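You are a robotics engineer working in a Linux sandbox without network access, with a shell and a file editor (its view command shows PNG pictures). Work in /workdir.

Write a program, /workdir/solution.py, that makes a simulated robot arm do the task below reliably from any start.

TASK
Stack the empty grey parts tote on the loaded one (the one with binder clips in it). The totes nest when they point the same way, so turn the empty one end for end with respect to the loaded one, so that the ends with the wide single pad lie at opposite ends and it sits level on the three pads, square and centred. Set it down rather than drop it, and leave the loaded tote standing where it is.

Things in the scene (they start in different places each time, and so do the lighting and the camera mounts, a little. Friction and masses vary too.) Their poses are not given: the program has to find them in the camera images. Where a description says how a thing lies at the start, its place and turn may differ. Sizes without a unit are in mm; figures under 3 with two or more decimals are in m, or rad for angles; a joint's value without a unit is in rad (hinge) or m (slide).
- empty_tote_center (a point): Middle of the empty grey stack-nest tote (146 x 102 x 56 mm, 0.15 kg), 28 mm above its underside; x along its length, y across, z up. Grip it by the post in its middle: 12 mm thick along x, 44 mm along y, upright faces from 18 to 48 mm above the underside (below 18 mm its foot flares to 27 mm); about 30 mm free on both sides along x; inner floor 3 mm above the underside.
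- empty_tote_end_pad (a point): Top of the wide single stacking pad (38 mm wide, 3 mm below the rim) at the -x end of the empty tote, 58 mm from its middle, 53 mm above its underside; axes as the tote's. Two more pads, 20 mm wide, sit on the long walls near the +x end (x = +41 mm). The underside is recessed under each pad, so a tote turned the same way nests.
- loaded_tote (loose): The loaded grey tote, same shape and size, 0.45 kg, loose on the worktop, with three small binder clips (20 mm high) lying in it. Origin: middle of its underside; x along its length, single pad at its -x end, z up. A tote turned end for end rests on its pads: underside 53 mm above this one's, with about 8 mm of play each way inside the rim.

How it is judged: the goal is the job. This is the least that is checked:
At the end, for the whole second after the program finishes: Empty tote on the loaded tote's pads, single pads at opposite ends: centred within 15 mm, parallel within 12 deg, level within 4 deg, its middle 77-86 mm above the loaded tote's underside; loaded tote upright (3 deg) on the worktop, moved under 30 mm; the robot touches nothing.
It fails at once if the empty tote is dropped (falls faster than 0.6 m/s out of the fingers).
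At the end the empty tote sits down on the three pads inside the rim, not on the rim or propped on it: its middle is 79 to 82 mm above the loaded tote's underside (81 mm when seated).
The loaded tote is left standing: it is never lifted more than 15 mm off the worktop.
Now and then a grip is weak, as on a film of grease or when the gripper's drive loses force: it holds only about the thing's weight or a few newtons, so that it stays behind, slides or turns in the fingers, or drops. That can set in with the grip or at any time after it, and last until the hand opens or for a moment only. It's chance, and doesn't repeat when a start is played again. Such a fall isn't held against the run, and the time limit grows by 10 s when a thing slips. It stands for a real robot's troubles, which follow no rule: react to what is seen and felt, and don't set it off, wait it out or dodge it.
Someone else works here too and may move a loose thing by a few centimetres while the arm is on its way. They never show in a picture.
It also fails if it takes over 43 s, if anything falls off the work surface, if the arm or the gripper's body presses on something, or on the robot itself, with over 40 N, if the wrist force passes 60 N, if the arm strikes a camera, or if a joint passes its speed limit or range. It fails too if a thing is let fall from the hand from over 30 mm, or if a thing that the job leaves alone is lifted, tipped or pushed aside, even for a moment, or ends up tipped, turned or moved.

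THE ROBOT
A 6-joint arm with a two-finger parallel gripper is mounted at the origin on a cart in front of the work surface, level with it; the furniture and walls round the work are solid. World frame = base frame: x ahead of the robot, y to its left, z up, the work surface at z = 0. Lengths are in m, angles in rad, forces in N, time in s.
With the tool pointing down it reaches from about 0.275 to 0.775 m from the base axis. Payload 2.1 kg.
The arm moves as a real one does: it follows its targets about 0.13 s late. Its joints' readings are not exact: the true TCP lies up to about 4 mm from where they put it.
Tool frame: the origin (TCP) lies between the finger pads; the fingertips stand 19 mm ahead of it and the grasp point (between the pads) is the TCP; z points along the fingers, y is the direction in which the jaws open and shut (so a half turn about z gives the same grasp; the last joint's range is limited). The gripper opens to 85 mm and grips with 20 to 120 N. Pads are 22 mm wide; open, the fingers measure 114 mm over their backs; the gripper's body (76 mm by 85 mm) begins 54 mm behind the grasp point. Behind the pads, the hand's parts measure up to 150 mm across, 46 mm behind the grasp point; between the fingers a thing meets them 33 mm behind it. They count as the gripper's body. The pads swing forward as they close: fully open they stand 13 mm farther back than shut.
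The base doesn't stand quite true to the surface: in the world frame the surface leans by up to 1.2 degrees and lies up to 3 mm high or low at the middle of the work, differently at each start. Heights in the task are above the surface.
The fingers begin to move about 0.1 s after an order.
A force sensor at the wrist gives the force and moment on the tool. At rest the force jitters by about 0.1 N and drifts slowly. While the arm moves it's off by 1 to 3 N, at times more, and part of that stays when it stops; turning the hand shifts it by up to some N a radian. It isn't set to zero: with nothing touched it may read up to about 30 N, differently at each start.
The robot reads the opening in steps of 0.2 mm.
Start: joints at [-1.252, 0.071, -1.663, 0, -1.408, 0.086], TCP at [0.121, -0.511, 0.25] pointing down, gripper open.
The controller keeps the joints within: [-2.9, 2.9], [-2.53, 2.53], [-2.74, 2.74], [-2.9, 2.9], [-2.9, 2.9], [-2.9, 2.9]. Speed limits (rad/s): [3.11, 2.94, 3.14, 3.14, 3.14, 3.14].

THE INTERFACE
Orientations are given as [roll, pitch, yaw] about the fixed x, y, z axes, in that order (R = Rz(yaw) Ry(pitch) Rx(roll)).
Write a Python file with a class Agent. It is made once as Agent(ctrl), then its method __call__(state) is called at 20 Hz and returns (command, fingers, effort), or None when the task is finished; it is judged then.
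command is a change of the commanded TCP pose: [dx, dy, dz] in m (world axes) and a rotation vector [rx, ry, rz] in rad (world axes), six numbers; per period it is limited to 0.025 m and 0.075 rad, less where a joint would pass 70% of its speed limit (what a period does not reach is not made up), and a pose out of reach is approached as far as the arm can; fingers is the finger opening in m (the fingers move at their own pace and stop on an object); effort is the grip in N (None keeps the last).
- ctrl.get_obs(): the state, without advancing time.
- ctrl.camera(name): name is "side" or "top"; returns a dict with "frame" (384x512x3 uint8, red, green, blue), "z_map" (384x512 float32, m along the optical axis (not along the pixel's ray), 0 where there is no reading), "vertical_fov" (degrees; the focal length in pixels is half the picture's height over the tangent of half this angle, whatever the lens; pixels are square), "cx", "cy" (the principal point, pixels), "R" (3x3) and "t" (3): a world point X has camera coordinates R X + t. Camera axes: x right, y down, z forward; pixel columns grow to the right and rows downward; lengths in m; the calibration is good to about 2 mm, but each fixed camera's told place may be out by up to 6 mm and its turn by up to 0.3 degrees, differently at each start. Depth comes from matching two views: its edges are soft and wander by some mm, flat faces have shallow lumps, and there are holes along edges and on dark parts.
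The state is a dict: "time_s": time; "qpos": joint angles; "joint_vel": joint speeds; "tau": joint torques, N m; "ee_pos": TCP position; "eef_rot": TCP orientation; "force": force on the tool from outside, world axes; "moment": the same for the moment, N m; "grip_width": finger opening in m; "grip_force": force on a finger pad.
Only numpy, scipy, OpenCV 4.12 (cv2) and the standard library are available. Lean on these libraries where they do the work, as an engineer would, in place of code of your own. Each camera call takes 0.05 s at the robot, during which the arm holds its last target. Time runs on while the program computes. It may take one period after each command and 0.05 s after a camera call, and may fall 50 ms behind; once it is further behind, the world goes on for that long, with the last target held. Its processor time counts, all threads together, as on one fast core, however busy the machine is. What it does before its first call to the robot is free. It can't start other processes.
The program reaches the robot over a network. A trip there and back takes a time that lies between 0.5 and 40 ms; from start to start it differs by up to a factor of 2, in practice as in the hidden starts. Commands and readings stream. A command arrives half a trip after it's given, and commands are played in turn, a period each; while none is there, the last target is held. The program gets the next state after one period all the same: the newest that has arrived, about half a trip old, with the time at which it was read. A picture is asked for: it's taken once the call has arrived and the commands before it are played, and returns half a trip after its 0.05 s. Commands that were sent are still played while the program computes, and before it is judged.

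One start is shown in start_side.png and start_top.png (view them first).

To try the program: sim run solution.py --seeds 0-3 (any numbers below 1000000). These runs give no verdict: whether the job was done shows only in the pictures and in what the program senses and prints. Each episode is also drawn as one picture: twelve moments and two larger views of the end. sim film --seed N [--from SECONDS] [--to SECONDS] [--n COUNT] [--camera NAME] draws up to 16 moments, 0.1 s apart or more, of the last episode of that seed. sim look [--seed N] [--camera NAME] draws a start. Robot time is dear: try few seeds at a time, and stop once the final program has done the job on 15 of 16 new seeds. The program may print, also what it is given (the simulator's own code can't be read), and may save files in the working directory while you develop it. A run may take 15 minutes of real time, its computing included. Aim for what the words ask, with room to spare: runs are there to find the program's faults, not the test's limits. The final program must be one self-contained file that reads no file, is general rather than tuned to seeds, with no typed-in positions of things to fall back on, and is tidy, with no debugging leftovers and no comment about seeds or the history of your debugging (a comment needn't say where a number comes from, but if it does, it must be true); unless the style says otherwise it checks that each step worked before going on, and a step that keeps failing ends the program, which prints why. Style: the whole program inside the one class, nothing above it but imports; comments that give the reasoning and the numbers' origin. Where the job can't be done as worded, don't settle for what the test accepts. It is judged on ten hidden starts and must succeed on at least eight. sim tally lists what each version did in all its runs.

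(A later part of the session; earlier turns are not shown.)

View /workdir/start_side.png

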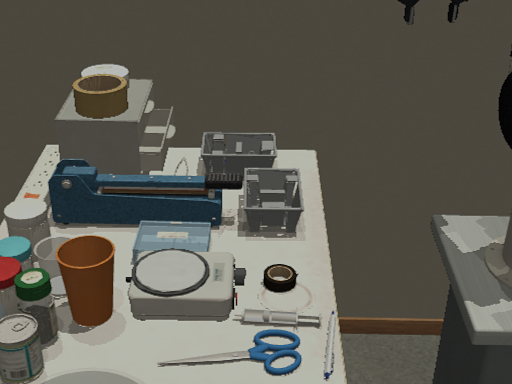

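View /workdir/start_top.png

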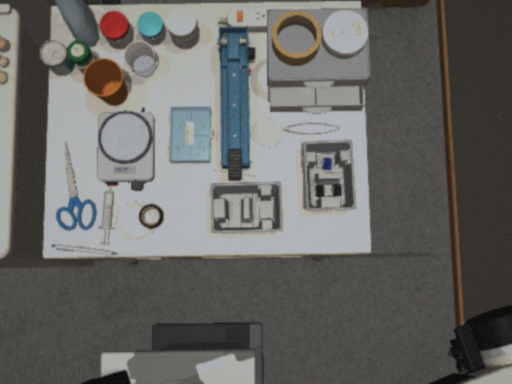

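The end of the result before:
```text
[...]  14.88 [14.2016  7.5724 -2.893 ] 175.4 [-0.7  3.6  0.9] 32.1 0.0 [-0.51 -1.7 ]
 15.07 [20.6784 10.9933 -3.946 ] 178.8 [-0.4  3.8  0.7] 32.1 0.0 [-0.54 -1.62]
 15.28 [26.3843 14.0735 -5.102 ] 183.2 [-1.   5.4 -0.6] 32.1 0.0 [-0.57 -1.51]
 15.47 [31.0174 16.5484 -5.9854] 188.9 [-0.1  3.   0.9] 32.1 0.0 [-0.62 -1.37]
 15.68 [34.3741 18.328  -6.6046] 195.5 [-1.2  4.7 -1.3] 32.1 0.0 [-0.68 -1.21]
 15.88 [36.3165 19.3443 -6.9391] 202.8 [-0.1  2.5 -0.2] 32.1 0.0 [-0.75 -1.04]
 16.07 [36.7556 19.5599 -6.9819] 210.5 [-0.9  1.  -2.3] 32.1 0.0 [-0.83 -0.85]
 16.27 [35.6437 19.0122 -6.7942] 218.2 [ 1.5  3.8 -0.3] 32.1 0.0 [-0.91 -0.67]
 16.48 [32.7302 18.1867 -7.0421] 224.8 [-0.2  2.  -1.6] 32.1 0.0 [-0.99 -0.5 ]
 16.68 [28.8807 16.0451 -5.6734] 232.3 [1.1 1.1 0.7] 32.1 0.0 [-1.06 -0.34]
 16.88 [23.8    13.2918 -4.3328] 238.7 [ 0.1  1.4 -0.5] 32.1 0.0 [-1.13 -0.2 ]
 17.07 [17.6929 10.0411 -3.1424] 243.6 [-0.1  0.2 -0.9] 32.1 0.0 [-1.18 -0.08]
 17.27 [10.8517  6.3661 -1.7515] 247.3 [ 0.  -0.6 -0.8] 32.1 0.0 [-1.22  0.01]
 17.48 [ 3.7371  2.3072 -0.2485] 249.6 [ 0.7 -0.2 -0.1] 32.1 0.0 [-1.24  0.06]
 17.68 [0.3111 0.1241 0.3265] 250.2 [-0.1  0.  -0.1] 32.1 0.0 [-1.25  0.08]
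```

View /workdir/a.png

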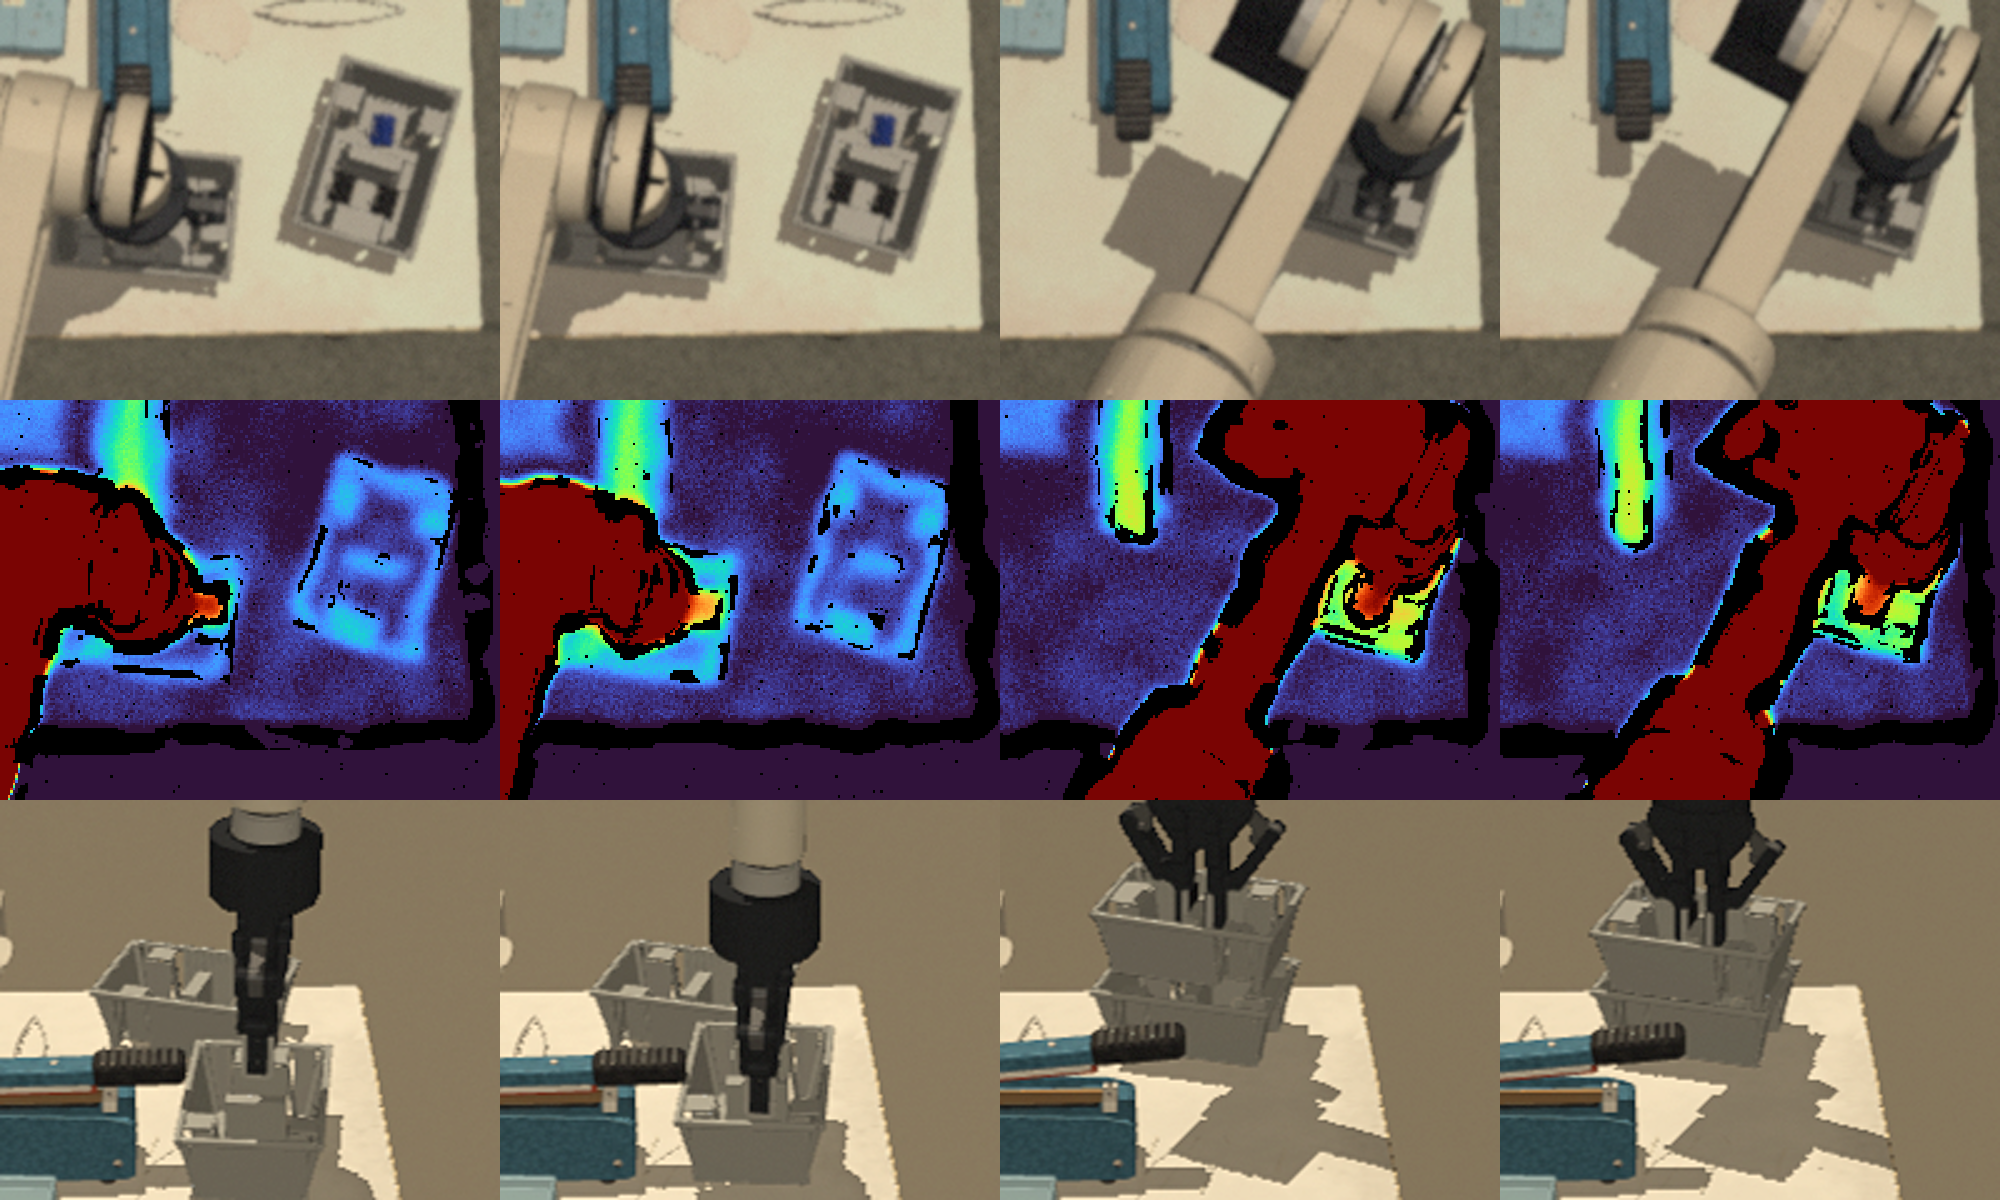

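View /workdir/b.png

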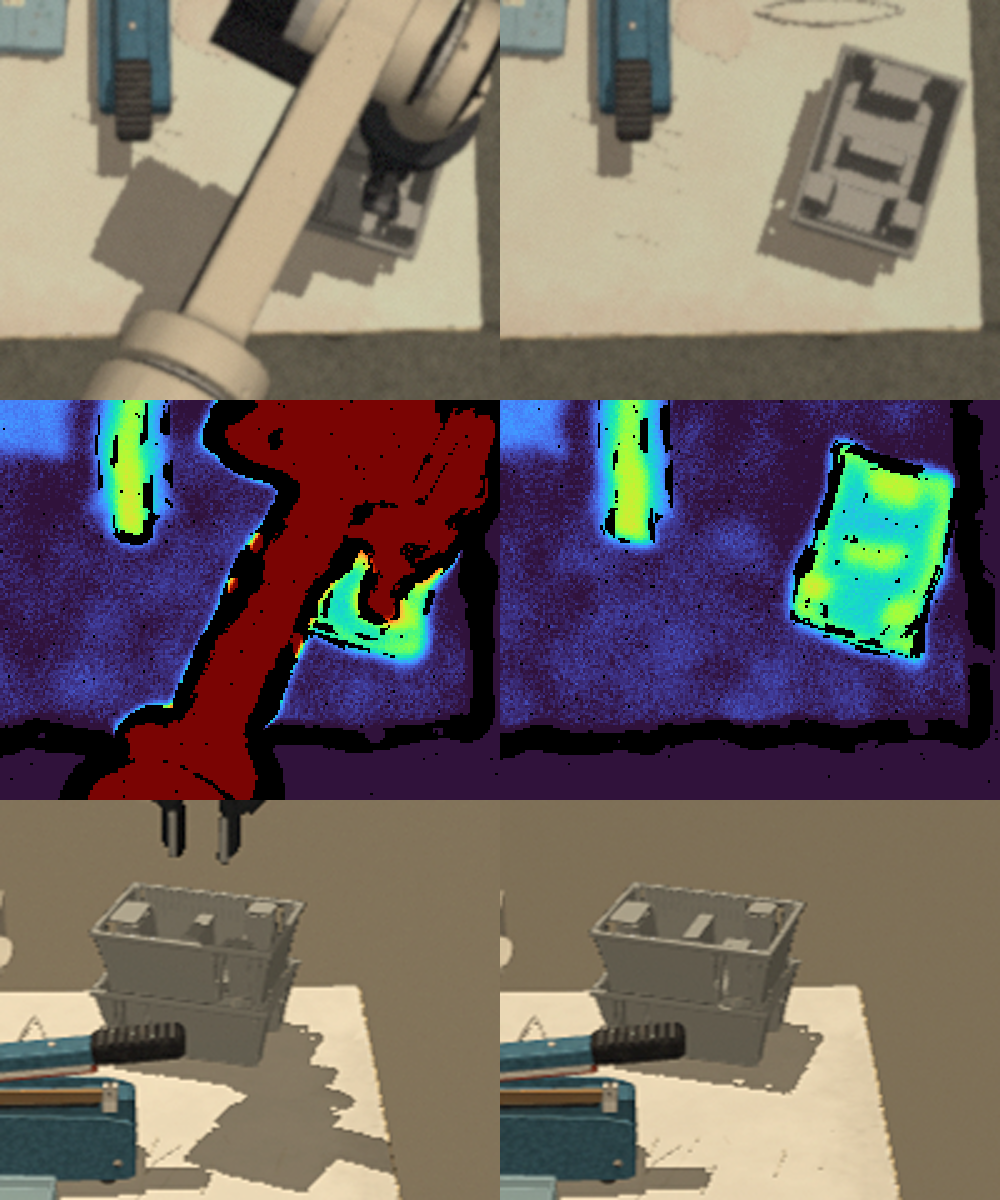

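```bash
cd /workdir; for s in $(seq 10 39); do sim look --seed $s --camera top >/dev/null; done; ls pics | head -50; python3 - <<'E'
import cv2,glob,numpy as np
fs=[sorted(glob.glob(f'pics/look_{s}*png'))[-1] for s in range(10,40)]
ims=[]
for f in fs:
    im=cv2.imread(f); im=cv2.resize(im[100:280,160:390],None,fx=1.5,fy=1.5,interpolation=2); cv2.putText(im,f[10:12],(5,20),0,.7,(0,0,255),2); ims.append(im)
cv2.imwrite('a.png',np.vstack([np.hstack(ims[i:i+6]) for i in range(0,30,6)]))
E
```

View /workdir/a.png

```text
film_9_1.png
film_9_2.png
film_9_3.png
look_1.png
look_10.png
look_11.png
look_12.png
look_13.png
look_14.png
look_15.png
look_16.png
look_17.png
look_18.png
look_19.png
look_2.png
look_20.png
look_21.png
look_22.png
look_23.png
look_24.png
look_25.png
look_26.png
look_27.png
look_28.png
look_29.png
look_3.png
look_30.png
look_31.png
look_32.png
look_33.png
look_4.png
look_5.png
look_6.png
look_7.png
look_8.png
look_9.png
Traceback (most recent call last):
  File "<stdin>", line 2, in <module>
IndexError: list index out of range
```

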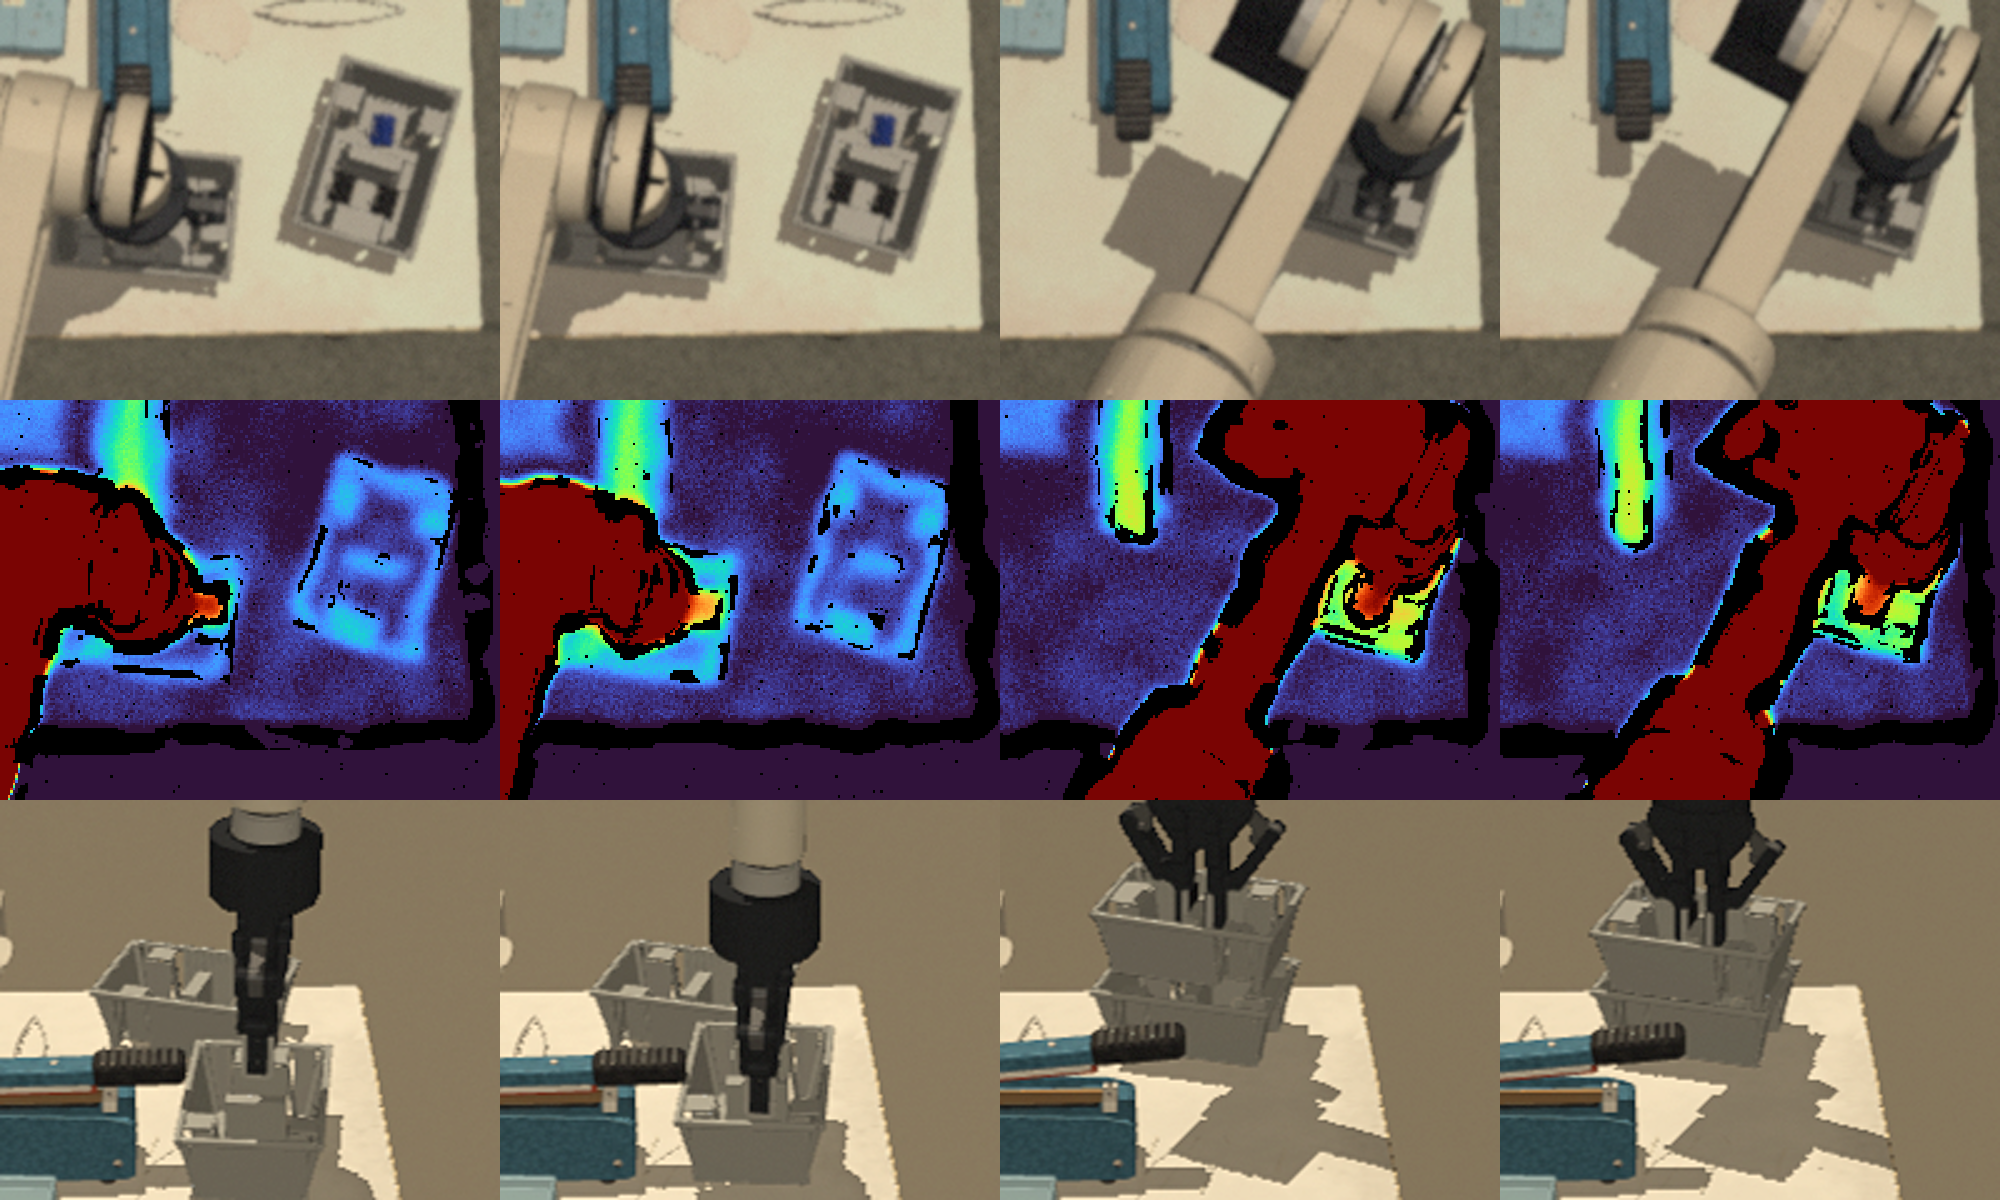

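```bash
cd /workdir; python3 - <<'E'
import cv2,glob,numpy as np
ims=[]
for s in range(10,40):
    im=cv2.imread(f'pics/look_{s-6}.png'); im=cv2.resize(im[100:280,160:390],None,fx=1.5,fy=1.5,interpolation=2); cv2.putText(im,str(s),(5,20),0,.7,(0,0,255),2); ims.append(im)
cv2.imwrite('a.png',np.vstack([np.hstack(ims[i:i+6]) for i in range(0,30,6)]))
E
```

View /workdir/a.png

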